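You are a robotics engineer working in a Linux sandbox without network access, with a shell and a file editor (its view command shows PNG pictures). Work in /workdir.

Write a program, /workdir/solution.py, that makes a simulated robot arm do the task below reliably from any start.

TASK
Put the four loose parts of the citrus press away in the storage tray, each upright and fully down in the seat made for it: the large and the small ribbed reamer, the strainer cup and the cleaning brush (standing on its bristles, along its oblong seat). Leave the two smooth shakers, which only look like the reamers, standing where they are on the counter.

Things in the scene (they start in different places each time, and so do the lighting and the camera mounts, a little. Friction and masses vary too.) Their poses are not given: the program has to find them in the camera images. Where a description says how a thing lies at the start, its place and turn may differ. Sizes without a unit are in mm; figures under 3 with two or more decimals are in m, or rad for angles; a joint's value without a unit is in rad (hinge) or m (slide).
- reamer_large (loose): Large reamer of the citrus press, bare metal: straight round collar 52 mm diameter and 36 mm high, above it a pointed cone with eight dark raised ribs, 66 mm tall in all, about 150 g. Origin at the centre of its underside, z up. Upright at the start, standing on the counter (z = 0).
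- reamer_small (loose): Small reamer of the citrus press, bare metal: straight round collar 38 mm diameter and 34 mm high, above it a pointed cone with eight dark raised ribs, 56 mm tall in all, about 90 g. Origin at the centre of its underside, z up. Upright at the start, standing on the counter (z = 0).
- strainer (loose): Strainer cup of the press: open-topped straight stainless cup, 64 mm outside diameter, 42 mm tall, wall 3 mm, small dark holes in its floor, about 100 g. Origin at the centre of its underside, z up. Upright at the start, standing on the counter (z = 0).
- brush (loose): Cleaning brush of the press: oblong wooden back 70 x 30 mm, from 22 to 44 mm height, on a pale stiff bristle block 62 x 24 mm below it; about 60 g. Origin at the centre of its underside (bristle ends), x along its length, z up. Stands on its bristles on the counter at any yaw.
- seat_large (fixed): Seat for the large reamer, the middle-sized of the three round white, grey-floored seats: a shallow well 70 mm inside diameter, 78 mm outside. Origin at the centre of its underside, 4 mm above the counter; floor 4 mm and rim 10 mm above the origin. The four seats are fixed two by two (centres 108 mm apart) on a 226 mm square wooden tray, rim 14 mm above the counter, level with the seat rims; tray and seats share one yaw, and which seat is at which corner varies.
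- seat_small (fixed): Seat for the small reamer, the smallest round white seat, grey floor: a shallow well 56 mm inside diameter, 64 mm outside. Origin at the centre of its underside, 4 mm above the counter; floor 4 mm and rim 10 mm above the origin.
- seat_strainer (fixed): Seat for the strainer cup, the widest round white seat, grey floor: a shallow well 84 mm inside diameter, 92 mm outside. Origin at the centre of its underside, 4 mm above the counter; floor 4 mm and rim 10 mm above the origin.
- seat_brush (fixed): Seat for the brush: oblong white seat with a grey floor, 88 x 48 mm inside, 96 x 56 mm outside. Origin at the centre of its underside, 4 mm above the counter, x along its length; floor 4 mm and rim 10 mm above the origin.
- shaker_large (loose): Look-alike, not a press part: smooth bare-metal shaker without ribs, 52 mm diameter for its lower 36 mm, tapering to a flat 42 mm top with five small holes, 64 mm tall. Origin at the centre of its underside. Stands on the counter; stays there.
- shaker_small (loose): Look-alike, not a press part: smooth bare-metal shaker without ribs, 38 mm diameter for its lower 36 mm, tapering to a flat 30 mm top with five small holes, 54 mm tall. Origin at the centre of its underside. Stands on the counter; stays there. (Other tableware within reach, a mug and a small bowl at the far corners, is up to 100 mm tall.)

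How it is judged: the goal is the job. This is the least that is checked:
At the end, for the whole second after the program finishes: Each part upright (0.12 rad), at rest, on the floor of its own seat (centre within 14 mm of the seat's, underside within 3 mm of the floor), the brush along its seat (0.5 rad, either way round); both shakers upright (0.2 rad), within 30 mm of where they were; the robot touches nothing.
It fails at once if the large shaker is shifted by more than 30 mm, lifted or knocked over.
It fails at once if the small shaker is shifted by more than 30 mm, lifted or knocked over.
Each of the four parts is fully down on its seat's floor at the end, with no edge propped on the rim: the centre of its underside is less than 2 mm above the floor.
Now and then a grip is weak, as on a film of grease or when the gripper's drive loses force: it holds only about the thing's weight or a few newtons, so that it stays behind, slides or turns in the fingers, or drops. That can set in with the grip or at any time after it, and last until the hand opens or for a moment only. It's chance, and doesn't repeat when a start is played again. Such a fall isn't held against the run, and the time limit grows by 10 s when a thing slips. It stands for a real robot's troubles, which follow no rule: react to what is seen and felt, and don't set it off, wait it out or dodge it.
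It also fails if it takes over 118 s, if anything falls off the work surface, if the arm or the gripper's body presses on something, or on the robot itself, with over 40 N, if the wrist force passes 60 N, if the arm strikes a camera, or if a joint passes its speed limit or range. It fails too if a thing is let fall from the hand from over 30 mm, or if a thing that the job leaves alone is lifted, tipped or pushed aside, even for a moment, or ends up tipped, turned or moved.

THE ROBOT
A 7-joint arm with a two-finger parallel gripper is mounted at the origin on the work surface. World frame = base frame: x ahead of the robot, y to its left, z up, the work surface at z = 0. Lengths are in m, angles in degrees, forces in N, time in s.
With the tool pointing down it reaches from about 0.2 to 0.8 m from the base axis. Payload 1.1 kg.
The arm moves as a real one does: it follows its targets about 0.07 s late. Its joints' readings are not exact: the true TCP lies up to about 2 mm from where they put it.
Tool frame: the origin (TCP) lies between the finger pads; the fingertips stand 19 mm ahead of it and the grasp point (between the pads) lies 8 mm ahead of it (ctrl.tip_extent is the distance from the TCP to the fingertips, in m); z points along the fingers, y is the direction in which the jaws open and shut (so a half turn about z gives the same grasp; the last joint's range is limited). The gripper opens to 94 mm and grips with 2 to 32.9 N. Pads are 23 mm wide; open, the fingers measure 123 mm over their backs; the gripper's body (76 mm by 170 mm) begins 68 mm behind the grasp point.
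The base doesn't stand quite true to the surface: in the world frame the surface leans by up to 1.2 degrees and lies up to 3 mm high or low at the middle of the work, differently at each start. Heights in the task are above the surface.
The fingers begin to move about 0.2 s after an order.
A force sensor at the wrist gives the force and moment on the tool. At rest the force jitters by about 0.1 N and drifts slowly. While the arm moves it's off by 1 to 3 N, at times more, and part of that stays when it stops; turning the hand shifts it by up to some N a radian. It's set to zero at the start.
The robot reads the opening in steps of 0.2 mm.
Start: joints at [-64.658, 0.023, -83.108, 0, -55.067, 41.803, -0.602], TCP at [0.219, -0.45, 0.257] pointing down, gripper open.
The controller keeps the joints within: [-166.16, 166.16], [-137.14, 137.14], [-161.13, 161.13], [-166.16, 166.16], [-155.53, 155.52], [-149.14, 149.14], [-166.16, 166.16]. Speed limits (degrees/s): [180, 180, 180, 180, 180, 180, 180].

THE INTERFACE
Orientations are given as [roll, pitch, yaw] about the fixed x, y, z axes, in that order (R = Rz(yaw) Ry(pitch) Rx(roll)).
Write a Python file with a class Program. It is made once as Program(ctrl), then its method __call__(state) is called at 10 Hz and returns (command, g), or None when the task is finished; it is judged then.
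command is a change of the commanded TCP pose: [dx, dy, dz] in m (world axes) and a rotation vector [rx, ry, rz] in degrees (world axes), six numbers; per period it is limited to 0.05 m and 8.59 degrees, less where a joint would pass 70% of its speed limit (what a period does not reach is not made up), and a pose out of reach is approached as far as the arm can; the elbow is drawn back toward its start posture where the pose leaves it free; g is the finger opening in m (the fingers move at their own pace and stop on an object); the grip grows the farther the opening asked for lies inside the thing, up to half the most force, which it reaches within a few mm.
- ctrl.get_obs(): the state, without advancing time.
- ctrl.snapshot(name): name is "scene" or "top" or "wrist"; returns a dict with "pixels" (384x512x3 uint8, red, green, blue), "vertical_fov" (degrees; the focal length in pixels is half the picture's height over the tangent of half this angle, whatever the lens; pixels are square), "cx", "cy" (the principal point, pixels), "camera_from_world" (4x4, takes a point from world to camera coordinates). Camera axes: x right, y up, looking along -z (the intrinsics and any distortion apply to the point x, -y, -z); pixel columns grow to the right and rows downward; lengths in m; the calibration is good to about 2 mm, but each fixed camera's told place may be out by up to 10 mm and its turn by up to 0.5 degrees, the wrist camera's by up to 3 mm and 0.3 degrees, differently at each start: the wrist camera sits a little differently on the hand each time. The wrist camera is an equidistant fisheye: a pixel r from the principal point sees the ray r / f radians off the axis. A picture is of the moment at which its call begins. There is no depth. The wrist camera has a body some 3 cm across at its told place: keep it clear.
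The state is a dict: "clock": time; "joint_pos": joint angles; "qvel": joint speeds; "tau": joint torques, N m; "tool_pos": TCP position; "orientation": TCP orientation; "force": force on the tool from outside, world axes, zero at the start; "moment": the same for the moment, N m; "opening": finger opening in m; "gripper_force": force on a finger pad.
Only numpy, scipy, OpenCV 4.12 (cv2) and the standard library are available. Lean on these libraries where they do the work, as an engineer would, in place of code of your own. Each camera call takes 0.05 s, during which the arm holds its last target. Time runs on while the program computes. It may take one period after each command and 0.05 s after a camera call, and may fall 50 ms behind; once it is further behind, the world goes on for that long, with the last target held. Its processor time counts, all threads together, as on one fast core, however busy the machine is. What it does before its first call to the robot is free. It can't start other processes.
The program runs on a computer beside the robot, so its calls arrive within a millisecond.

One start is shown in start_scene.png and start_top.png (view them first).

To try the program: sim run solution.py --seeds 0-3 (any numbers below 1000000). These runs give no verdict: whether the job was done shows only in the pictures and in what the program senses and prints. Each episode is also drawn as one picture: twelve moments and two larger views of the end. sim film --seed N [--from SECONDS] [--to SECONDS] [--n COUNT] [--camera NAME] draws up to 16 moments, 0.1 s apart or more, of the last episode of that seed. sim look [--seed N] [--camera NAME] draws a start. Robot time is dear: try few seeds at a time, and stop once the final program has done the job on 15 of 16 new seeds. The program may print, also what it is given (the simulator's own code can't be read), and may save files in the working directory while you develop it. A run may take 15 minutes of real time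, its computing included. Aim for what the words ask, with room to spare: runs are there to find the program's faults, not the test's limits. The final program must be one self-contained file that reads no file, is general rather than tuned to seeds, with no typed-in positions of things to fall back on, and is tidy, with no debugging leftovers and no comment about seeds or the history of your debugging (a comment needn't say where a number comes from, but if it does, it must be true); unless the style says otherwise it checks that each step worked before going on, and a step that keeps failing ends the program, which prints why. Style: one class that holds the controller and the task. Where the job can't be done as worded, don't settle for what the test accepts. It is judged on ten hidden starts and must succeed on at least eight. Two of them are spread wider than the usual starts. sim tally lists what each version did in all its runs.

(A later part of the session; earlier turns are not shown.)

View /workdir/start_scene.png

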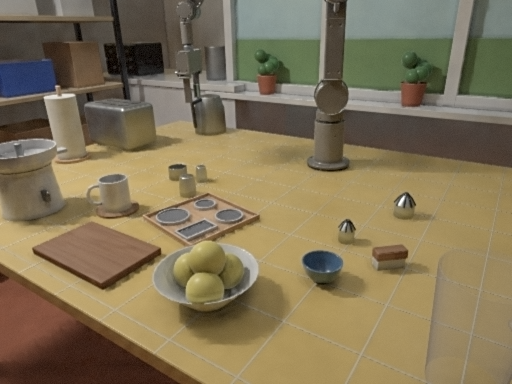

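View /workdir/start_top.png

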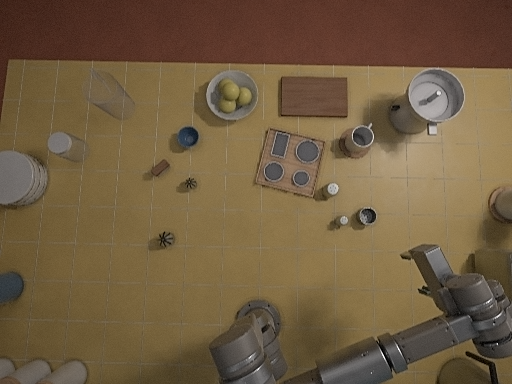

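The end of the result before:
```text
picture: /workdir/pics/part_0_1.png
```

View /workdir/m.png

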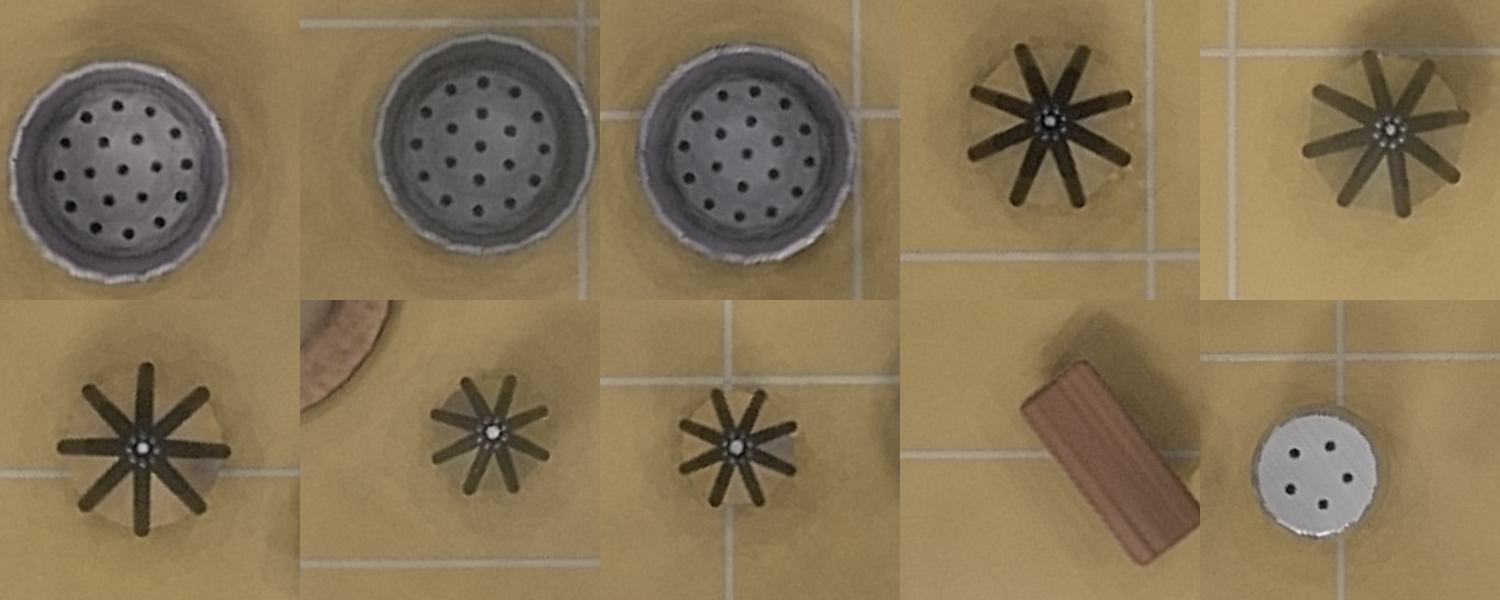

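```bash
cd /workdir; python3 -c "
import cv2
I=cv2.imread('pics/part_0_1.png');print(I.shape)
import pickle,glob,numpy as np
L=pickle.load(open(sorted(glob.glob('data/probe*'))[1],'rb'))[0]
cv2.imwrite('m.png',cv2.resize(I,None,fx=1400/I.shape[1],fy=1400/I.shape[1],interpolation=cv2.INTER_CUBIC))"
```

View /workdir/m.png

```text
(450, 1200, 3)
```

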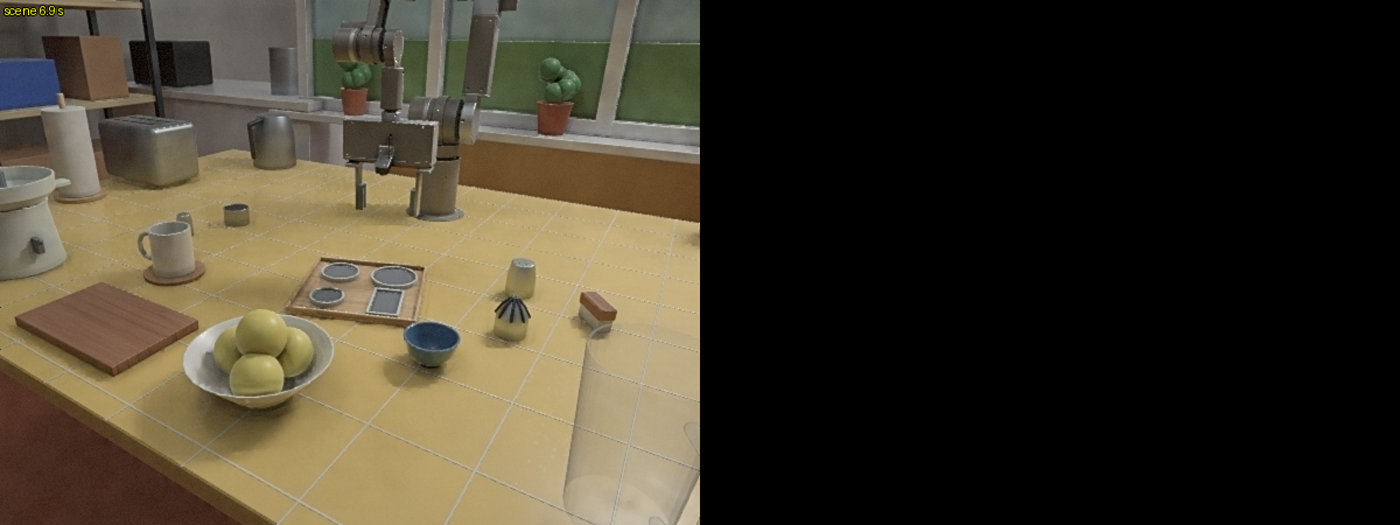

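```bash
cd /workdir; cat > solution.py <<'E'
"""Put the four loose parts of the citrus press into their seats in the tray.

The top camera says roughly where things are. The wrist camera then identifies and
measures each of them; one least-squares fit of all its sightings also gives the lean of
the counter and the camera's true place on the hand. Each part is carried low, around
whatever stands in the way, set down by feel and checked by sight.

Lengths are in m and angles in rad. "Twist" is the hand's yaw counted from the one that
puts the wrist camera straight outward from the base.
"""
from types import SimpleNamespace as Record

import cv2
import numpy as np
from scipy.optimize import least_squares, linear_sum_assignment
from scipy.spatial import cKDTree
from scipy.spatial.transform import Rotation

# radius: footprint; width: between the jaws; tips: fingertip height over the underside.
PARTS = {
    "reamer_large": Record(seat="seat_large", radius=0.029, width=0.052, tips=0.017),
    "reamer_small": Record(seat="seat_small", radius=0.021, width=0.038, tips=0.016),
    "strainer": Record(seat="seat_strainer", radius=0.032, width=0.064, tips=0.020),
    "brush": Record(seat="seat_brush", radius=0.038, width=0.030, tips=0.023),
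}
SHAKERS = {"shaker_large": 0.026, "shaker_small": 0.019}
LOOSE = [*PARTS, *SHAKERS]
SEATS = [part.seat for part in PARTS.values()]
CORNERS = 0.054 * np.array([[1, 1], [-1, 1], [-1, -1], [1, -1]])
TRAY_HALF, SEAT_FLOOR, SEAT_RIM = 0.113, 0.008, 0.014
BRUSH_BACK, BRISTLES, BRUSH_WELL = np.array([[0.035, 0.015], [0.031, 0.012], [0.044, 0.024]])

MAX_OPENING, FINGER_THICKNESS, FINGER_HALF_WIDTH = 0.094, 0.015, 0.012
BODY_BOXES = [((0.0, 0.0), (0.038, 0.085)), ((-0.06, 0.0), (0.03, 0.035))]  # centre, half size
HAND_ROW = 195          # the hand hides the wrist picture below this row
MAX_TWIST = np.radians(120)

PERIOD = 0.1
TRAVEL_Z, TRAY_VIEW_Z = 0.15, 0.29      # TCP heights
CARRY_LOW, CARRY_HIGH = 0.038, 0.115    # heights of a carried part's underside
BUMP_FORCE, TOUCH_FORCE = 8.0, 3.5
MIN_SCORE = 0.6
MAX_TRIES = 4


class Program:
    def __init__(self, ctrl):
        self.ctrl = ctrl
        self.marks = self.make_marks()
        self.state = None
        self.grip = MAX_OPENING
        self.plane = np.zeros(3)        # counter: height in the middle, slope in x and y
        self.lens_shift = np.zeros(2)   # true less told place of the wrist camera, tool axes
        self.lens = None                # told place of the wrist camera, tool axes
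        self.poses = {}                 # name -> (x, y, yaw)
        self.sightings = []
        self.low_clutter = self.tall_clutter = None
        self.steps = self.run()

    def __call__(self, state):
        self.state = state
        try:
            return next(self.steps, None)
        except RuntimeError as error:
            print(f"Stopped: {error}")
            return None

    def say(self, text):
        print(f"{self.state['clock']:5.1f} s  {text}")

    # ---------------------------------------------------------------- geometry

    @staticmethod
    def turn(points, angle):
        c, s = np.cos(angle), np.sin(angle)
        return np.asarray(points) @ np.array([[c, s], [-s, c]])

    @staticmethod
    def wrap(angle, period=2 * np.pi):
        return (angle + period / 2) % period - period / 2

    @staticmethod
    def box_distance(points, half):
        """Signed distance from a box about the origin."""
        gap = np.abs(points) - half
        return np.linalg.norm(np.maximum(gap, 0), axis=-1) + np.minimum(gap.max(axis=-1), 0)

    @staticmethod
    def grid(half, step):
        """Cell centres of a map about the origin; rows run along x, columns along y."""
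        counts = np.ceil(np.broadcast_to(half, 2) / step).astype(int)
        axes = [step * np.arange(-n, n + 1) for n in counts]
        return np.stack(np.meshgrid(*axes, indexing="ij"), axis=-1)

    @staticmethod
    def outward_yaw(xy):
        """The hand's yaw at zero twist."""
        return np.arctan2(xy[..., 1], xy[..., 0]) + np.pi

    def counter(self, xy, plane=None):
        height, slope_x, slope_y = self.plane if plane is None else plane
        return height + slope_x * (xy[..., 0] - 0.45) + slope_y * xy[..., 1]

    def tray_distance(self, xy):
        tray = self.poses["tray"]
        return self.box_distance(self.turn(xy - tray[:2], -tray[2]), TRAY_HALF)

    def rest_height(self, xy):
        """Height over the counter of the underside of a part that stands at xy."""
        return SEAT_FLOOR if self.tray_distance(xy) < 0 else 0.0

    # ------------------------------------------------------------------ vision

    def make_marks(self):
        """What each thing shows from above: a flat figure that stands out in one cue."""
        def norm(p):
            return np.linalg.norm(p, axis=-1)

        def spokes(count):
            angles = 2 * np.pi * np.arange(count) / count
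            return np.column_stack([np.cos(angles), np.sin(angles)])

        def discs(centres, radius):
            return lambda p: cKDTree(centres).query(p)[0] - radius

        def ribs(length, half_width):
            return discs(np.vstack([r * spokes(8) for r in np.linspace(0.003, length, 25)]), half_width)

        def mark(cue, figure, size, margin, height, yaws=(0,), slope=0.0):
            return Record(cue=cue, figure=figure, size=size, margin=margin, height=height,
                          yaws=np.radians(yaws), slope=slope, templates={})

        def rim(radius):
            return mark("white", lambda p: abs(norm(p) - radius) - 0.002, radius + 0.002, 0.005, SEAT_RIM)

        middle = np.zeros((1, 2))
        holes = np.vstack([middle, 0.011 * spokes(6), 0.0215 * spokes(12)])
        marks = {
            "reamer_large": mark("dark", ribs(0.0265, 0.0025), 0.029, 0.008, 0.049, range(0, 45, 5), 1.15),
            "reamer_small": mark("dark", ribs(0.019, 0.002), 0.021, 0.008, 0.044, range(0, 45, 5), 1.15),
            "strainer": mark("dark", discs(holes, 0.0019), 0.024, 0.003, 0.003, range(0, 60, 4)),
            "strainer_mouth": mark("grey", discs(middle, 0.032), 0.032, 0.010, 0.042),
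            "brush": mark("red", lambda p: self.box_distance(p, BRUSH_BACK), 0.038, 0.008, 0.044,
                          range(0, 180, 5)),
            "shaker_large": mark("grey", discs(middle, 0.021), 0.021, 0.010, 0.064),
            "shaker_small": mark("grey", discs(middle, 0.015), 0.015, 0.010, 0.054),
            "tray": mark("grey", discs(CORNERS, 0.036), 0.113, 0.022, SEAT_RIM, range(0, 90, 6)),
            "seat_large": rim(0.037),
            "seat_small": rim(0.030),
            "seat_strainer": rim(0.044),
            "seat_brush": mark("white", lambda p: abs(self.box_distance(p, BRUSH_WELL + 0.002)) - 0.002,
                               0.056, 0.005, SEAT_RIM, range(0, 180, 3)),
        }
        for name, item in marks.items():
            for step in (0.002,) if name == "tray" else (0.001, 0.002):
                item.templates[step] = [self.make_template(item, yaw, step) for yaw in item.yaws]
        return marks

    def make_template(self, mark, yaw, step):
        """Zero-mean, unit-variance correlation kernel and the window it is taken over."""
        distance = mark.figure(self.turn(self.grid(mark.size + mark.margin, step), -yaw))
        window = (distance < mark.margin) / np.sum(distance < mark.margin)
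        figure = np.clip(0.5 - distance / (2 * step), 0, 1)
        figure -= np.sum(window * figure)
        figure /= np.sqrt(np.sum(window * figure ** 2))
        return np.float32(window * figure), np.float32(window)

    def photograph(self, camera):
        shot = self.ctrl.snapshot(camera)
        view = Record(fisheye=camera == "wrist", centre=np.array([shot["cx"], shot["cy"]]),
                      focal=len(shot["pixels"]) / 2 / np.tan(np.radians(shot["vertical_fov"]) / 2),
                      logs=np.log(np.float32(shot["pixels"]) + 8))
        pose = np.linalg.inv(shot["camera_from_world"])
        view.axes, view.told_place = pose[:3, :3], pose[:3, 3]
        view.place = view.told_place.copy()
        if view.fisheye:
            hand = self.hand_rotation()
            view.logs = view.logs[:HAND_ROW]
            view.hand_axes = hand.as_matrix()[:, :2]
            view.place += view.hand_axes @ self.lens_shift
            self.lens = hand.inv().apply(view.told_place - self.state["tool_pos"])
        # The counter's colour: the median of the yellowish pixels.
        red, green, blue = view.logs[::3, ::3].reshape(-1, 3).T
        yellow = green - blue > 1.5 * abs(red - green) + 0.05
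        view.counter_colour = np.median(np.column_stack([red, green, blue])[yellow], axis=0)
        return view

    def cue_map(self, view, cue, xy, height, step):
        """Resample a picture onto points over the counter and bring out one cue."""
        points = np.dstack([xy, self.counter(xy) + height])
        rays = (points - view.place) @ view.axes * [1, -1, -1]
        spread = np.maximum(np.hypot(rays[..., 0], rays[..., 1]), 1e-9)
        scale = np.arctan2(spread, rays[..., 2]) / spread if view.fisheye else 1 / rays[..., 2]
        pixels = np.float32(view.centre + view.focal * scale[..., None] * rays[..., :2])
        logs = cv2.remap(view.logs, pixels, None, cv2.INTER_LINEAR, borderMode=cv2.BORDER_CONSTANT,
                         borderValue=view.counter_colour.tolist())
        red, green, blue = cv2.split(logs)
        red0, green0, blue0 = view.counter_colour
        patch = np.ones((2 * round(0.010 / step) + 1,) * 2, np.uint8)
        if cue == "dark":
            return np.minimum(cv2.morphologyEx(green, cv2.MORPH_BLACKHAT, patch), 0.9)
        if cue == "white":
            return cv2.morphologyEx(blue, cv2.MORPH_TOPHAT, patch)
        if cue == "grey":
            return np.clip(1 - abs(red - blue) / (red0 - blue0), 0, 1)
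        if cue == "red":
            return np.clip(3 * (red - green - (green - blue) * (red0 - green0) / (green0 - blue0)), 0, 1)
        return np.hypot(red - green - red0 + green0, green - blue - green0 + blue0)    # "unlike" the counter

    @staticmethod
    def correlate(cue, templates):
        """Best normalised correlation per cell, and its template; faint figures score low."""
        scores = []
        for kernel, window in templates:
            variance = cv2.filter2D(cue * cue, -1, window) - cv2.filter2D(cue, -1, window) ** 2
            scores.append(cv2.filter2D(cue, -1, kernel) / np.sqrt(np.maximum(variance, 0) + 0.05 ** 2))
        return np.max(scores, axis=0), np.argmax(scores, axis=0)

    def match(self, view, name, guess, reach, step, base, slope):
        """Best place for a mark within reach of a guess, to a fraction of a map cell."""
        mark = self.marks[name]
        offsets = self.grid(reach + mark.size + mark.margin, step)
        radius = np.linalg.norm(offsets, axis=-1)
        height = base + mark.height + slope * (0.55 * mark.size - np.minimum(radius, mark.size))
        cue = self.cue_map(view, mark.cue, guess + offsets, height, step)
        score, which = self.correlate(cue, mark.templates[step])
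        i, j = np.unravel_index(np.argmax(np.where(radius <= reach, score, -1)), score.shape)
        lines = np.array([score[i - 1:i + 2, j], score[i, j - 1:j + 2]])
        bend = np.maximum(2 * lines[:, 1] - lines[:, 0] - lines[:, 2], 1e-6)
        fraction = np.clip((lines[:, 2] - lines[:, 0]) / (2 * bend), -0.5, 0.5)
        return Record(name=name, view=view, xy=guess + offsets[i, j] + step * fraction,
                      yaw=mark.yaws[which[i, j]], score=score[i, j], height=base + mark.height)

    def locate(self, view, name, guess, reach, base=0.0):
        """Coarse search on a flat map, then a fine one that follows the mark's relief."""
        rough = self.match(view, name, guess, reach, 0.002, base, 0.0)
        found = self.match(view, name, rough.xy, 0.005, 0.001, base, self.marks[name].slope)
        found.ray = np.append(found.xy, self.counter(found.xy) + found.height) - view.place
        return found

    def work_map(self):
        xy = self.grid((0.36, 0.68), 0.002) + [0.45, 0.0]
        distance = np.linalg.norm(xy, axis=-1)
        return xy, (distance > 0.22) & (distance < 0.79) & (xy[..., 0] > 0.15) & (xy[..., 0] < 0.72)

    def candidates(self, view, name, avoid=()):
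        """Likely places of a thing in the top picture, best first, as (x, y, yaw)."""
        mark = self.marks["strainer_mouth" if name == "strainer" else name]
        xy, allowed = self.work_map()
        if name != "tray":
            allowed &= self.tray_distance(xy) > 0.01
        score, which = self.correlate(self.cue_map(view, mark.cue, xy, mark.height, 0.002),
                                      mark.templates[0.002])
        for spot in avoid:
            allowed &= np.linalg.norm(xy - spot, axis=-1) > 0.035
        cell = np.unravel_index(np.argmax(np.where(allowed, score, -1)), score.shape)
        return Record(xy=xy[cell], yaw=mark.yaws[which[cell]], score=score[cell])

    def adjust(self):
        """Fit all places, the counter's plane and the lens shift to all wrist sightings."""
        names = [name for name in LOOSE if name in self.poses]

        def unpack(values):
            places = dict(zip(names, values[8:].reshape(-1, 2)))
            for seat, corner in self.seat_corners.items():
                places[seat] = values[5:7] + self.turn(corner, values[7])
            return places

        def residuals(values):
            places = unpack(values)
            errors = [values[:5] / [0.004, 0.015, 0.015, 0.003, 0.003]]
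            for seen in self.sightings:
                lens = seen.view.told_place + seen.view.hand_axes @ values[3:5]
                rise = self.counter(places[seen.name], values[:3]) + seen.height - lens[2]
                errors.append((lens[:2] + seen.ray[:2] * rise / seen.ray[2] - places[seen.name]) / 0.0005)
            return np.concatenate(errors)

        start = np.concatenate([self.plane, self.lens_shift, self.poses["tray"],
                                *(self.poses[name][:2] for name in names)])
        values = least_squares(residuals, start, loss="soft_l1", x_scale=0.01).x
        self.plane, self.lens_shift, self.poses["tray"] = values[:3], values[3:5], values[5:8]
        for name, xy in unpack(values).items():
            self.poses[name][:2] = xy
        tray_yaw = values[7]
        along = self.poses["seat_brush"]
        along[2] -= self.wrap(along[2] - tray_yaw, np.pi / 2)

    def map_clutter(self, views):
        """Points of other tableware: unlike the counter in every top picture, and not known."""
        xy = self.work_map()[0]

        def covered(height):
            maps = [cv2.blur(self.cue_map(view, "unlike", xy, height, 0.002), (3, 3)) for view in views]
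            mask = cv2.morphologyEx(np.uint8(np.min(maps, axis=0) > 0.17), cv2.MORPH_OPEN, np.ones((3, 3)))
            return cv2.morphologyEx(mask, cv2.MORPH_CLOSE, np.ones((5, 5))) > 0

        unknown = self.tray_distance(xy) > 0.022
        for name in LOOSE:
            unknown &= np.linalg.norm(xy - self.poses[name][:2], axis=-1) > self.radius(name) + 0.018
        unknown[::2] = unknown[:, ::2] = False
        self.low_clutter = xy[unknown & covered(0.045)]
        self.tall_clutter = xy[unknown & covered(0.09) & covered(0.045)]

    # ---------------------------------------------------------------- planning

    @staticmethod
    def radius(name):
        return PARTS[name].radius if name in PARTS else SHAKERS[name]

    @staticmethod
    def open_width(name):
        return min(PARTS[name].width + 0.026, MAX_OPENING)

    def obstacles(self, but):
        """Outline points of everything that stands on the counter or in the tray."""
        angles = np.linspace(0, 2 * np.pi, 40, endpoint=False)
        circle = np.column_stack([np.cos(angles), np.sin(angles)])
        points = [self.low_clutter]
        for name in LOOSE:
            if name != but:
                outline = circle * self.radius(name)
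                if name == "brush":
                    outline = np.clip(outline, -BRUSH_BACK, BRUSH_BACK)
                points.append(self.poses[name][:2] + self.turn(outline, self.poses[name][2]))
        return np.vstack(points)

    def best_twist(self, name, pose, prefer):
        """The twist that leaves the open hand most room at a pose, and that room."""
        xy = pose[:2]
        if name == "brush":
            twists = self.wrap(pose[2] - self.outward_yaw(xy) + np.array([0, np.pi]))
            twists = twists[abs(twists) <= MAX_TWIST]
        else:
            twists = np.radians(np.arange(-90, 91, 5))
        low = self.obstacles(name) - xy
        tall = np.vstack([self.tall_clutter - xy, [1.0, 1.0]])
        half = np.array([FINGER_HALF_WIDTH, self.open_width(name) / 2 + FINGER_THICKNESS])
        rooms = []
        for yaw in twists + self.outward_yaw(xy):
            gaps = [self.box_distance(self.turn(low, -yaw), half).min()]
            gaps += [self.box_distance(self.turn(tall, -yaw) - centre, size).min() for centre, size in BODY_BOXES]
            if self.tray_distance(xy) > 0:
                fingers = xy + self.turn(np.sign(CORNERS) * half, yaw)
                gaps.append(self.tray_distance(fingers).min() + 0.01)
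            rooms.append(min(*gaps, 0.025))
        best = np.argmax(np.array(rooms) - 0.002 * abs(twists - prefer))
        return twists[best], rooms[best]

    def carry_route(self, name, start, goal):
        """A short Bezier curve that keeps the part and fingers clear, and its least gap."""
        part = PARTS[name]
        swept = max(part.radius, np.hypot(part.width / 2 + FINGER_THICKNESS, FINGER_HALF_WIDTH))
        pulls = np.array([[0.0, 0.0]] + [self.turn([length, 0], angle) for length in (0.1, 0.2, 0.32)
                                        for angle in np.radians(range(0, 360, 36))])
        t = np.linspace(0, 1, 40)[:, None]
        curves = ((1 - t) ** 3 * start + 3 * t * (1 - t) ** 2 * (start + pulls[:, None, None])
                  + 3 * t ** 2 * (1 - t) * (goal + pulls[None, :, None]) + t ** 3 * goal).reshape(-1, len(t), 2)
        gaps = cKDTree(self.obstacles(name)).query(curves, distance_upper_bound=swept + 0.04)[0] - swept
        gaps = np.minimum(gaps, 0.04)
        distance = np.linalg.norm(curves, axis=-1)
        cost = (np.linalg.norm(np.diff(curves, axis=1), axis=-1).sum(axis=1)
                + 30 * np.maximum(0.018 - gaps.min(axis=1), 0) - 6 * gaps.mean(axis=1)
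                + 30 * np.maximum(abs(distance - 0.5).max(axis=1) - 0.24, 0))
        best = np.argmin(cost)
        return curves[best], gaps[best].min()

    # ------------------------------------------------------------------ motion

    def hand_rotation(self):
        return Rotation.from_euler("xyz", self.state["orientation"], degrees=True)

    def hand_twist(self):
        return self.wrap(np.radians(self.state["orientation"][2]) - self.outward_yaw(self.state["tool_pos"]))

    def wait(self, periods):
        for _ in range(periods):
            yield np.zeros(6), self.grip

    def follow(self, points, twist, speed, stop=None, settle=2):
        """Move smoothly through points, pointing down; False if stop() cut the move short."""
        points = np.vstack([self.state["tool_pos"], points])
        along = np.append(0, np.cumsum(np.linalg.norm(np.diff(points, axis=0), axis=1) + 1e-9))
        first_twist = self.hand_twist()
        share = np.linspace(0, 1, 41)

        def sample(share):
            places = np.column_stack([np.interp(share * along[-1], along, axis) for axis in points.T])
            return places, np.unwrap(self.outward_yaw(places)) + first_twist + share * (twist - first_twist)

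        turning = max(40 * abs(np.diff(sample(share)[1])).max(), abs(twist - first_twist))
        duration = 1.5 * max(along[-1] / speed, turning / np.radians(80), 0.25)
        t = np.linspace(0, 1, int(np.ceil(duration / PERIOD)) + 1)
        places, yaws = sample(t * t * (3 - 2 * t))
        rotation = self.hand_rotation()
        for shift, yaw in zip(np.diff(places, axis=0), yaws[1:]):
            if stop and stop():
                yield from self.wait(2)
                return False
            target = Rotation.from_euler("xyz", [np.pi, 0, yaw])
            yield np.append(shift, (target * rotation.inv()).as_rotvec(degrees=True)), self.grip
            rotation = target
        yield from self.wait(settle)
        return not (stop and stop())

    def rise(self):
        """Straight up to the height at which the fingers clear everything."""
        if self.state["tool_pos"][2] < TRAVEL_Z - 0.01:
            yield from self.follow([[*self.state["tool_pos"][:2], TRAVEL_Z]], self.hand_twist(), 0.3, settle=1)

    def travel(self, xy, twist, z=TRAVEL_Z):
        """Swing about the base to a place above everything, and check the arrival."""
        yield from self.rise()
        goal = np.append(xy, z)
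        for _ in range(3):
            ends = np.array([self.state["tool_pos"], goal])
            distance, angle, height = np.linspace(*[[np.hypot(x, y), np.arctan2(y, x), up] for x, y, up in ends], 30).T
            points = np.column_stack([distance * np.cos(angle), distance * np.sin(angle), height])
            yield from self.follow(points, twist, 0.5, settle=3)
            if np.linalg.norm(self.state["tool_pos"] - goal) < 0.005:
                return
        raise RuntimeError(f"the arm does not reach {np.round(goal, 3)}")

    def look(self, xy, twist=0.0, z=TRAVEL_Z, aside=0.0):
        """A wrist picture from straight above xy, or from a little aside of that."""
        offset = self.lens[:2] * [1, -1] + [0, aside]
        place = xy
        for _ in range(6):
            place = xy - self.turn(offset, self.outward_yaw(place) + twist)
        yield from self.travel(place, twist, z)
        return self.photograph("wrist")

    def set_grip(self, opening):
        """Order an opening and wait until the fingers have stopped."""
        self.grip = opening
        yield from self.wait(4)
        for _ in range(15):
            before = self.state["opening"]
            yield from self.wait(1)
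            if abs(self.state["opening"] - before) < 0.0005:
                return

    def bump_guard(self):
        start = self.state["force"].copy()
        return lambda: np.linalg.norm(self.state["force"] - start) > BUMP_FORCE

    # ------------------------------------------------------------------ survey

    def find_seats(self, view, tray):
        """Which seat is at which corner of a roughly known tray, with their sightings."""
        corners = tray[:2] + self.turn(CORNERS, tray[2])
        scores = [[self.match(view, seat, corner, 0.035, 0.002, 0.0, 0.0) for corner in corners] for seat in SEATS]
        _, order = linear_sum_assignment([[seen.score for seen in row] for row in scores], maximize=True)
        seen = [self.locate(view, seat, row[k].xy, 0.004) for seat, row, k in zip(SEATS, scores, order)]
        return dict(zip(SEATS, CORNERS[order])), seen

    def survey_tray(self, top):
        """Measure the seats from two twists, which also shows up the lens shift."""
        tried = []
        for _ in range(3):
            spot = self.candidates(top, "tray", tried)
            tried.append(spot.xy)
            self.poses["tray"] = np.append(spot.xy, spot.yaw)
            view = yield from self.look(spot.xy, np.radians(50), TRAY_VIEW_Z)
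            self.seat_corners, seen = self.find_seats(view, self.poses["tray"])
            if min(seat.score for seat in seen) > MIN_SCORE:
                break
        else:
            raise RuntimeError("the tray with its four seats was not found")
        centre = np.mean([seat.xy for seat in seen], axis=0)
        view = yield from self.look(centre, np.radians(-40), TRAY_VIEW_Z)
        again = [self.locate(view, seat.name, seat.xy, 0.015) for seat in seen]
        self.sightings += [seat for seat in seen + again if seat.score > MIN_SCORE]
        self.poses.update({seat.name: np.append(seat.xy, seat.yaw) for seat in seen})
        self.adjust()
        top.place[:2] += self.poses["tray"][:2] - spot.xy

    def identify(self, spot):
        """Look at a spot from two sides and note which of the loose things stands there."""
        aside = 0.03 * np.sign(self.wrap(self.outward_yaw(spot) - self.outward_yaw(self.state["tool_pos"])))
        view = yield from self.look(spot, aside=aside)
        seen = max((self.locate(view, name, spot, 0.025) for name in LOOSE), key=lambda item: item.score)
        if seen.score < MIN_SCORE or seen.name in self.poses:
            return
        view = yield from self.look(seen.xy, aside=0.0 if seen.name == "brush" else -aside)
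        again = self.locate(view, seen.name, seen.xy, 0.01)
        if again.score > MIN_SCORE:
            self.poses[seen.name] = np.append(again.xy, again.yaw)
            self.sightings += [again] if seen.name == "brush" else [seen, again]

    def survey(self):
        tops = [self.photograph("top")]
        self.photograph("wrist")
        yield from self.survey_tray(tops[0])
        correction = tops[0].place - tops[0].told_place
        visited = []
        for _ in range(4):
            missing = [name for name in LOOSE if name not in self.poses]
            spots = []
            for name in missing:
                spots.append(self.candidates(tops[-1], name, visited + spots).xy)
            for spot in sorted(spots, key=self.outward_yaw):
                yield from self.identify(spot)
            visited += spots
            tops.append(self.photograph("top"))
            tops[-1].place += correction
            if all(name in self.poses for name in LOOSE):
                break
        else:
            raise RuntimeError(f"not found: {', '.join(name for name in LOOSE if name not in self.poses)}")
        self.adjust()
        self.map_clutter(tops)

    # -------------------------------------------------------------------- task

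    def tcp_over(self, name, xy, underside):
        """TCP positions that put a held part's underside at a height over the counter."""
        z = self.counter(xy) + underside + PARTS[name].tips + self.ctrl.tip_extent
        return np.column_stack([np.atleast_2d(xy), np.atleast_1d(z)])

    def holding(self, name):
        return abs(self.state["opening"] - PARTS[name].width - 0.002) < 0.006

    def pick(self, name):
        """Take hold of a part; returns what went wrong, if anything."""
        xy = self.poses[name][:2]
        twist, room = self.best_twist(name, self.poses[name], 0.0)
        self.grip = self.open_width(name)
        yield from self.travel(xy, twist)
        base = self.rest_height(xy)
        if not (yield from self.follow(self.tcp_over(name, xy, base), twist, 0.15, self.bump_guard())):
            return "the hand met something on the way down"
        yield from self.set_grip(PARTS[name].width - 0.010)
        if not self.holding(name):
            return f"the fingers closed to {1000 * self.state['opening']:.0f} mm"
        return None

    def carry(self, name):
        """Bring the held part over its seat; returns what went wrong, if anything."""
        start, seat = self.state["tool_pos"][:2].copy(), self.poses[PARTS[name].seat]
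        route, gap = self.carry_route(name, start, seat[:2])
        height = CARRY_LOW if gap > 0.006 else CARRY_HIGH
        twist, _ = self.best_twist(name, seat, self.hand_twist())
        bumped = self.bump_guard()

        def trouble():
            return bumped() or not self.holding(name)

        legs = [(start, height, self.hand_twist(), 0.1), (route, height, twist, 0.2)]
        if height > CARRY_LOW:
            legs.append((seat[:2], CARRY_LOW, twist, 0.1))
        for xy, underside, leg_twist, speed in legs:
            if not (yield from self.follow(self.tcp_over(name, xy, underside), leg_twist, speed, trouble)):
                return "it met something on the way" if self.holding(name) else "it slipped from the fingers"
        return None

    def set_down(self, name, xy):
        """Lower the held part until it is felt to stand; returns the height it stands at."""
        resting = self.tcp_over(name, xy, self.rest_height(xy))[0]
        start = self.state["force"][2]
        drift = resting[:2] - self.state["tool_pos"][:2]
        yield np.append(drift, np.zeros(4)), self.grip
        while self.holding(name) and self.state["force"][2] - start < TOUCH_FORCE:
            gap = self.state["tool_pos"][2] - resting[2]
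            if gap < -0.008:
                break
            yield np.array([0, 0, -0.003 if gap > 0.012 else -0.0012, 0, 0, 0]), self.grip
        return self.state["tool_pos"][2] - resting[2]

    def release(self, name):
        yield from self.set_grip(self.open_width(name))
        yield from self.rise()

    def refind(self, name, xy):
        """Measure again a part that was last known to be at xy."""
        for reach in (0.02, 0.07, 0.15):
            view = yield from self.look(xy, np.clip(self.hand_twist(), -1.0, 1.0))
            seen = self.locate(view, name, xy, reach, self.rest_height(xy))
            if seen.score > MIN_SCORE and np.linalg.norm(seen.xy - xy) > 0.015:
                view = yield from self.look(seen.xy)
                seen = self.locate(view, name, seen.xy, 0.015, self.rest_height(seen.xy))
            if seen.score > MIN_SCORE:
                self.poses[name] = np.append(seen.xy, seen.yaw)
                return
        raise RuntimeError(f"{name} is not to be seen standing upright")

    def seated(self, name):
        """Whether the part's whole foot is inside its seat, with a margin for error."""
        pose, seat = self.poses[name], self.poses[PARTS[name].seat]
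        if name != "brush":
            return np.linalg.norm(pose[:2] - seat[:2]) < 0.006
        corners = pose[:2] + self.turn(np.sign(CORNERS) * BRISTLES, pose[2])
        return self.box_distance(self.turn(corners - seat[:2], -seat[2]), BRUSH_WELL).max() < -0.004

    def put_away(self, name):
        seat = self.poses[PARTS[name].seat][:2]
        for _ in range(MAX_TRIES):
            fault = yield from self.pick(name)
            if not fault:
                fault = yield from self.carry(name)
                yield from self.set_down(name, self.state["tool_pos"][:2] if fault else seat)
            last_place = self.state["tool_pos"][:2].copy()
            yield from self.release(name)
            yield from self.refind(name, last_place)
            if self.seated(name):
                self.say(f"{name} is in its seat")
                return
            self.say(f"{name}: {fault or 'it does not stand in its seat'}")
        raise RuntimeError(f"{name} is not in its seat after {MAX_TRIES} tries")

    def urgency(self, name):
        """Parts with room for the hand go first, and of those the one with the longest way."""
        room = self.best_twist(name, self.poses[name], 0.0)[1]
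        return min(room, 0.012), np.linalg.norm(self.poses[name][:2] - self.poses[PARTS[name].seat][:2])

    def run(self):
        yield from self.survey()
        while waiting := [name for name in PARTS if not self.seated(name)]:
            yield from self.put_away(max(waiting, key=self.urgency))
        self.say("all four parts are put away")
E
cat > off.py <<'E'
import pickle,glob,cv2,numpy as np,time,solution as S
class C:
    tip_extent=.019
    def snapshot(s,n): return s.shot
c=C();t=time.time();P=S.Program(c);print('init',time.time()-t)
def view(l):
    c.shot=l[2];P.state=l[1];return P.photograph(l[0])
Ls=[pickle.load(open(f,'rb'))[0] for f in sorted(glob.glob('data/probe*'))]
def top(v,verbose=True):
    t=time.time();s=P.candidates(v,'tray');P.poses={'tray':np.r_[s.xy,s.yaw]};print('tray',s.xy.round(3),round(s.yaw,2),round(s.score,2))
    sp=[]
    for n in S.LOOSE:
        s=P.candidates(v,n,sp);sp.append(s.xy);s2=P.candidates(v,n,sp);print('  ',n,s.xy.round(3),round(s.score,2),'next',s2.xy.round(3),round(s2.score,2)); P.poses[n]=np.r_[s.xy,s.yaw]
    print(time.time()-t)
    return sp
if __name__=='__main__':
  for L in Ls:
    sp=top(view(L[0]))
    for l in L[3:]:
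        v=view(l)
        for p in sp:
            if np.linalg.norm(p-v.place[:2])<.06:
                t=time.time();r=[P.locate(v,n,p,.025) for n in S.LOOSE];b=max(r,key=lambda a:a.score)
                print(b.name,b.xy.round(4),np.array([a.score for a in r]).round(2),round(time.time()-t,2))
        if np.linalg.norm(P.poses['tray'][:2]-v.place[:2])<.08:
            t=time.time();co,se=P.find_seats(v,P.poses['tray']);print([(a.name,a.xy.round(4),round(a.score,2),round(a.yaw,2)) for a in se],time.time()-t)
E
python3 off.py
```

```text
init 0.21413183212280273
tray [ 0.558 -0.022] 1.47 0.76
   reamer_large [0.588 0.314] 0.66 next [ 0.5 -0.2] 0.64
   reamer_small [ 0.502 -0.202] 0.76 next [ 0.718 -0.3  ] 0.49
   strainer [ 0.466 -0.472] 0.9 next [ 0.222 -0.622] 0.66
   brush [0.522 0.466] 0.87 next [ 0.69  -0.284] 0.53
   shaker_large [ 0.496 -0.276] 0.94 next [0.344 0.31 ] 0.84
   shaker_small [0.344 0.312] 0.92 next [0.534 0.13 ] 0.61
4.979921817779541
strainer [ 0.4644 -0.4662] [0.23 0.3  0.87 0.41 0.53 0.42] 0.32
shaker_large [ 0.498 -0.273] [0.27 0.36 0.17 0.15 0.97 0.52] 0.32
[('seat_large', array([0.5119, 0.0421]), np.float32(0.72), np.float64(0.0)), ('seat_small', array([0.6206, 0.0312]), np.float32(0.91), np.float64(0.0)), ('seat_strainer', array([ 0.6102, -0.0776]), np.float32(0.91), np.float64(0.0)), ('seat_brush', array([ 0.502 , -0.0672]), np.float32(0.63), np.float64(3.04))] 1.078787088394165
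reamer_large [0.5931 0.3184] [0.95 0.71 0.13 0.32 0.43 0.52] 0.32
shaker_small [0.3494 0.3165] [0.26 0.26 0.28 0.18 0.65 0.97] 0.32
tray [0.51  0.096] 0.31 0.76
   reamer_large [0.504 0.374] 0.64 next [ 0.582 -0.348] 0.54
   reamer_small [ 0.584 -0.35 ] 0.58 next [ 0.254 -0.528] 0.47
   strainer [ 0.358 -0.37 ] 0.87 next [ 0.664 -0.274] 0.72
   brush [0.394 0.482] 0.89 next [ 0.602 -0.274] 0.64
   shaker_large [0.354 0.346] 0.93 next [ 0.49  -0.404] 0.76
   shaker_small [ 0.49  -0.408] 0.93 next [0.262 0.55 ] 0.62
4.742563486099243
strainer [ 0.3657 -0.3839] [0.25 0.28 0.83 0.14 0.57 0.49] 0.32
shaker_small [ 0.5005 -0.4218] [0.25 0.27 0.22 0.05 0.63 0.96] 0.31
reamer_small [ 0.5945 -0.3652] [0.69 0.89 0.12 0.11 0.41 0.58] 0.31
[('seat_large', array([0.4843, 0.0156]), np.float32(0.43), np.float64(0.0)), ('seat_small', array([0.5853, 0.054 ]), np.float32(0.83), np.float64(0.0)), ('seat_strainer', array([0.4666, 0.1178]), np.float32(0.13), np.float64(0.0)), ('seat_brush', array([0.5472, 0.1546]), np.float32(0.81), np.float64(0.37))] 1.0390021800994873
[('seat_large', array([0.4843, 0.0152]), np.float32(0.84), np.float64(0.0)), ('seat_small', array([0.5851, 0.0542]), np.float32(0.74), np.float64(0.0)), ('seat_strainer', array([0.4457, 0.1166]), np.float32(0.74), np.float64(0.0)), ('seat_brush', array([0.5472, 0.1547]), np.float32(0.67), np.float64(0.37))] 1.0578739643096924
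reamer_large [0.5107 0.3658] [0.84 0.66 0.16 0.07 0.52 0.66] 0.31
shaker_large [0.3591 0.3361] [0.21 0.27 0.17 0.07 0.97 0.54] 0.31
brush [0.3992 0.4754] [0.31 0.3  0.09 0.94 0.13 0.24] 0.31
tray [0.516 0.004] 1.26 0.77
   reamer_large [ 0.406 -0.212] 0.74 next [0.514 0.412] 0.57
   reamer_small [0.514 0.412] 0.64 next [ 0.622 -0.3  ] 0.45
   strainer [0.528 0.314] 0.87 next [ 0.682 -0.362] 0.76
   brush [ 0.37 -0.3 ] 0.86 next [ 0.674 -0.296] 0.61
   shaker_large [ 0.43  -0.436] 0.92 next [0.386 0.268] 0.81
   shaker_small [0.386 0.27 ] 0.91 next [0.688 0.304] 0.69
4.627730846405029
shaker_large [ 0.4419 -0.44  ] [0.28 0.33 0.16 0.33 0.96 0.53] 0.31
reamer_large [ 0.4156 -0.2141] [0.91 0.69 0.15 0.23 0.47 0.56] 0.32
strainer [0.5319 0.319 ] [0.24 0.29 0.82 0.42 0.52 0.43] 0.34
shaker_small [0.3904 0.2707] [0.23 0.22 0.21 0.35 0.62 0.94] 0.33
reamer_small [0.5193 0.4181] [0.7  0.92 0.16 0.2  0.33 0.46] 0.33
```

```bash
cd /workdir; python3 - <<'E'
import re
s=open('solution.py').read()
def rep(a,b):
    global s
    assert s.count(a)==1,(s.count(a),a)
    s=s.replace(a,b)
rep('''        scores = []
        for kernel, window in templates:
            variance = cv2.filter2D(cue * cue, -1, window) - cv2.filter2D(cue, -1, window) ** 2
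            scores.append(cv2.filter2D(cue, -1, kernel) / np.sqrt(np.maximum(variance, 0) + 0.05 ** 2))
        return np.max(scores, axis=0), np.argmax(scores, axis=0)
''','''        scores = []
        for kernel, window in templates:
            if window is not None:
                mean, square = (cv2.matchTemplate(m, window, cv2.TM_CCORR) for m in (cue, cue * cue))
                deviation = np.sqrt(np.maximum(square - mean ** 2, 0) + 0.05 ** 2)
            scores.append(cv2.matchTemplate(cue, kernel, cv2.TM_CCORR) / deviation)
        border = len(kernel) // 2
        return np.pad(np.max(scores, axis=0), border), np.pad(np.argmax(scores, axis=0), border)
''')
open('solution.py','w').write(s)
E
python3 off.py | grep -v next; OMP_NUM_THREADS=1 OPENBLAS_NUM_THREADS=1 python3 -c "
import cProfile,pstats,off,cv2
cv2.setNumThreads(1)
def f():
    L=off.Ls[0];sp=off.top(off.view(L[0]));v=off.view(L[3]);[off.P.locate(v,n,sp[2],.025) for n in off.S.LOOSE]
cProfile.run('f()','/tmp/p');pstats.Stats('/tmp/p').sort_stats('tottime').print_stats(8)"
```

```text
init 0.2096872329711914
tray [ 0.558 -0.022] 1.47 0.76
1.5700459480285645
strainer [ 0.4644 -0.4662] [0.23 0.3  0.87 0.41 0.53 0.42] 0.19
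shaker_large [ 0.498 -0.273] [0.27 0.36 0.17 0.15 0.97 0.52] 0.17
[('seat_large', array([0.5119, 0.0421]), np.float32(0.72), np.float64(0.0)), ('seat_small', array([0.6206, 0.0312]), np.float32(0.91), np.float64(0.0)), ('seat_strainer', array([ 0.6102, -0.0776]), np.float32(0.91), np.float64(0.0)), ('seat_brush', array([ 0.502 , -0.0672]), np.float32(0.63), np.float64(3.04))] 0.5722315311431885
reamer_large [0.5931 0.3184] [0.95 0.71 0.13 0.32 0.43 0.52] 0.17
shaker_small [0.3494 0.3165] [0.25 0.26 0.27 0.18 0.65 0.97] 0.17
tray [0.51  0.096] 0.31 0.76
1.501798391342163
strainer [ 0.3657 -0.3839] [0.25 0.28 0.83 0.14 0.57 0.49] 0.17
shaker_small [ 0.5005 -0.4218] [0.25 0.27 0.22 0.05 0.63 0.96] 0.17
reamer_small [ 0.5945 -0.3652] [0.69 0.89 0.12 0.11 0.41 0.58] 0.17
[('seat_large', array([0.4843, 0.0156]), np.float32(0.43), np.float64(0.0)), ('seat_small', array([0.5853, 0.054 ]), np.float32(0.83), np.float64(0.0)), ('seat_strainer', array([0.4666, 0.1178]), np.float32(0.13), np.float64(0.0)), ('seat_brush', array([0.5472, 0.1546]), np.float32(0.81), np.float64(0.37))] 0.5743227005004883
[('seat_large', array([0.4843, 0.0152]), np.float32(0.84), np.float64(0.0)), ('seat_small', array([0.5851, 0.0542]), np.float32(0.74), np.float64(0.0)), ('seat_strainer', array([0.4457, 0.1166]), np.float32(0.74), np.float64(0.0)), ('seat_brush', array([0.5472, 0.1547]), np.float32(0.67), np.float64(0.37))] 0.5710968971252441
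reamer_large [0.5107 0.3658] [0.84 0.66 0.16 0.07 0.52 0.66] 0.17
shaker_large [0.3591 0.3361] [0.21 0.27 0.17 0.07 0.97 0.54] 0.17
brush [0.3992 0.4754] [0.31 0.3  0.09 0.94 0.13 0.24] 0.17
tray [0.516 0.004] 1.26 0.77
1.3428027629852295
shaker_large [ 0.4419 -0.44  ] [0.28 0.33 0.16 0.33 0.96 0.53] 0.17
reamer_large [ 0.4156 -0.2141] [0.91 0.69 0.15 0.23 0.47 0.56] 0.17
strainer [0.5319 0.319 ] [0.24 0.29 0.82 0.42 0.52 0.43] 0.17
shaker_small [0.3904 0.2707] [0.23 0.22 0.21 0.35 0.62 0.94] 0.17
reamer_small [0.5193 0.4181] [0.7  0.92 0.16 0.2  0.33 0.46] 0.17
init 0.21709322929382324
tray [ 0.558 -0.022] 1.47 0.76
   reamer_large [0.588 0.314] 0.66 next [ 0.5 -0.2] 0.64
   reamer_small [ 0.502 -0.202] 0.76 next [ 0.718 -0.3  ] 0.49
   strainer [ 0.466 -0.472] 0.9 next [ 0.222 -0.622] 0.66
   brush [0.522 0.466] 0.87 next [ 0.69  -0.284] 0.53
   shaker_large [ 0.496 -0.276] 0.94 next [0.344 0.31 ] 0.84
   shaker_small [0.344 0.312] 0.92 next [0.534 0.13 ] 0.61
1.609567642211914
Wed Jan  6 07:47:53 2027    /tmp/p

         9369 function calls (9335 primitive calls) in 1.790 seconds

   Ordered by: internal time
   List reduced from 234 to 8 due to restriction <8>

   ncalls  tottime  percall  cumtime  percall filename:lineno(function)
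      813    0.835    0.001    0.835    0.001 {matchTemplate}
      140    0.327    0.002    0.327    0.002 {method 'reduce' of 'numpy.ufunc' objects}
       25    0.142    0.006    0.228    0.009 /workdir/solution.py:188(cue_map)
       50    0.100    0.002    0.100    0.002 {method 'argmax' of 'numpy.ndarray' objects}
       25    0.061    0.002    1.049    0.042 /workdir/solution.py:210(correlate)
       13    0.056    0.004    1.600    0.123 /workdir/solution.py:249(candidates)
       25    0.031    0.001    0.031    0.001 {remap}
```

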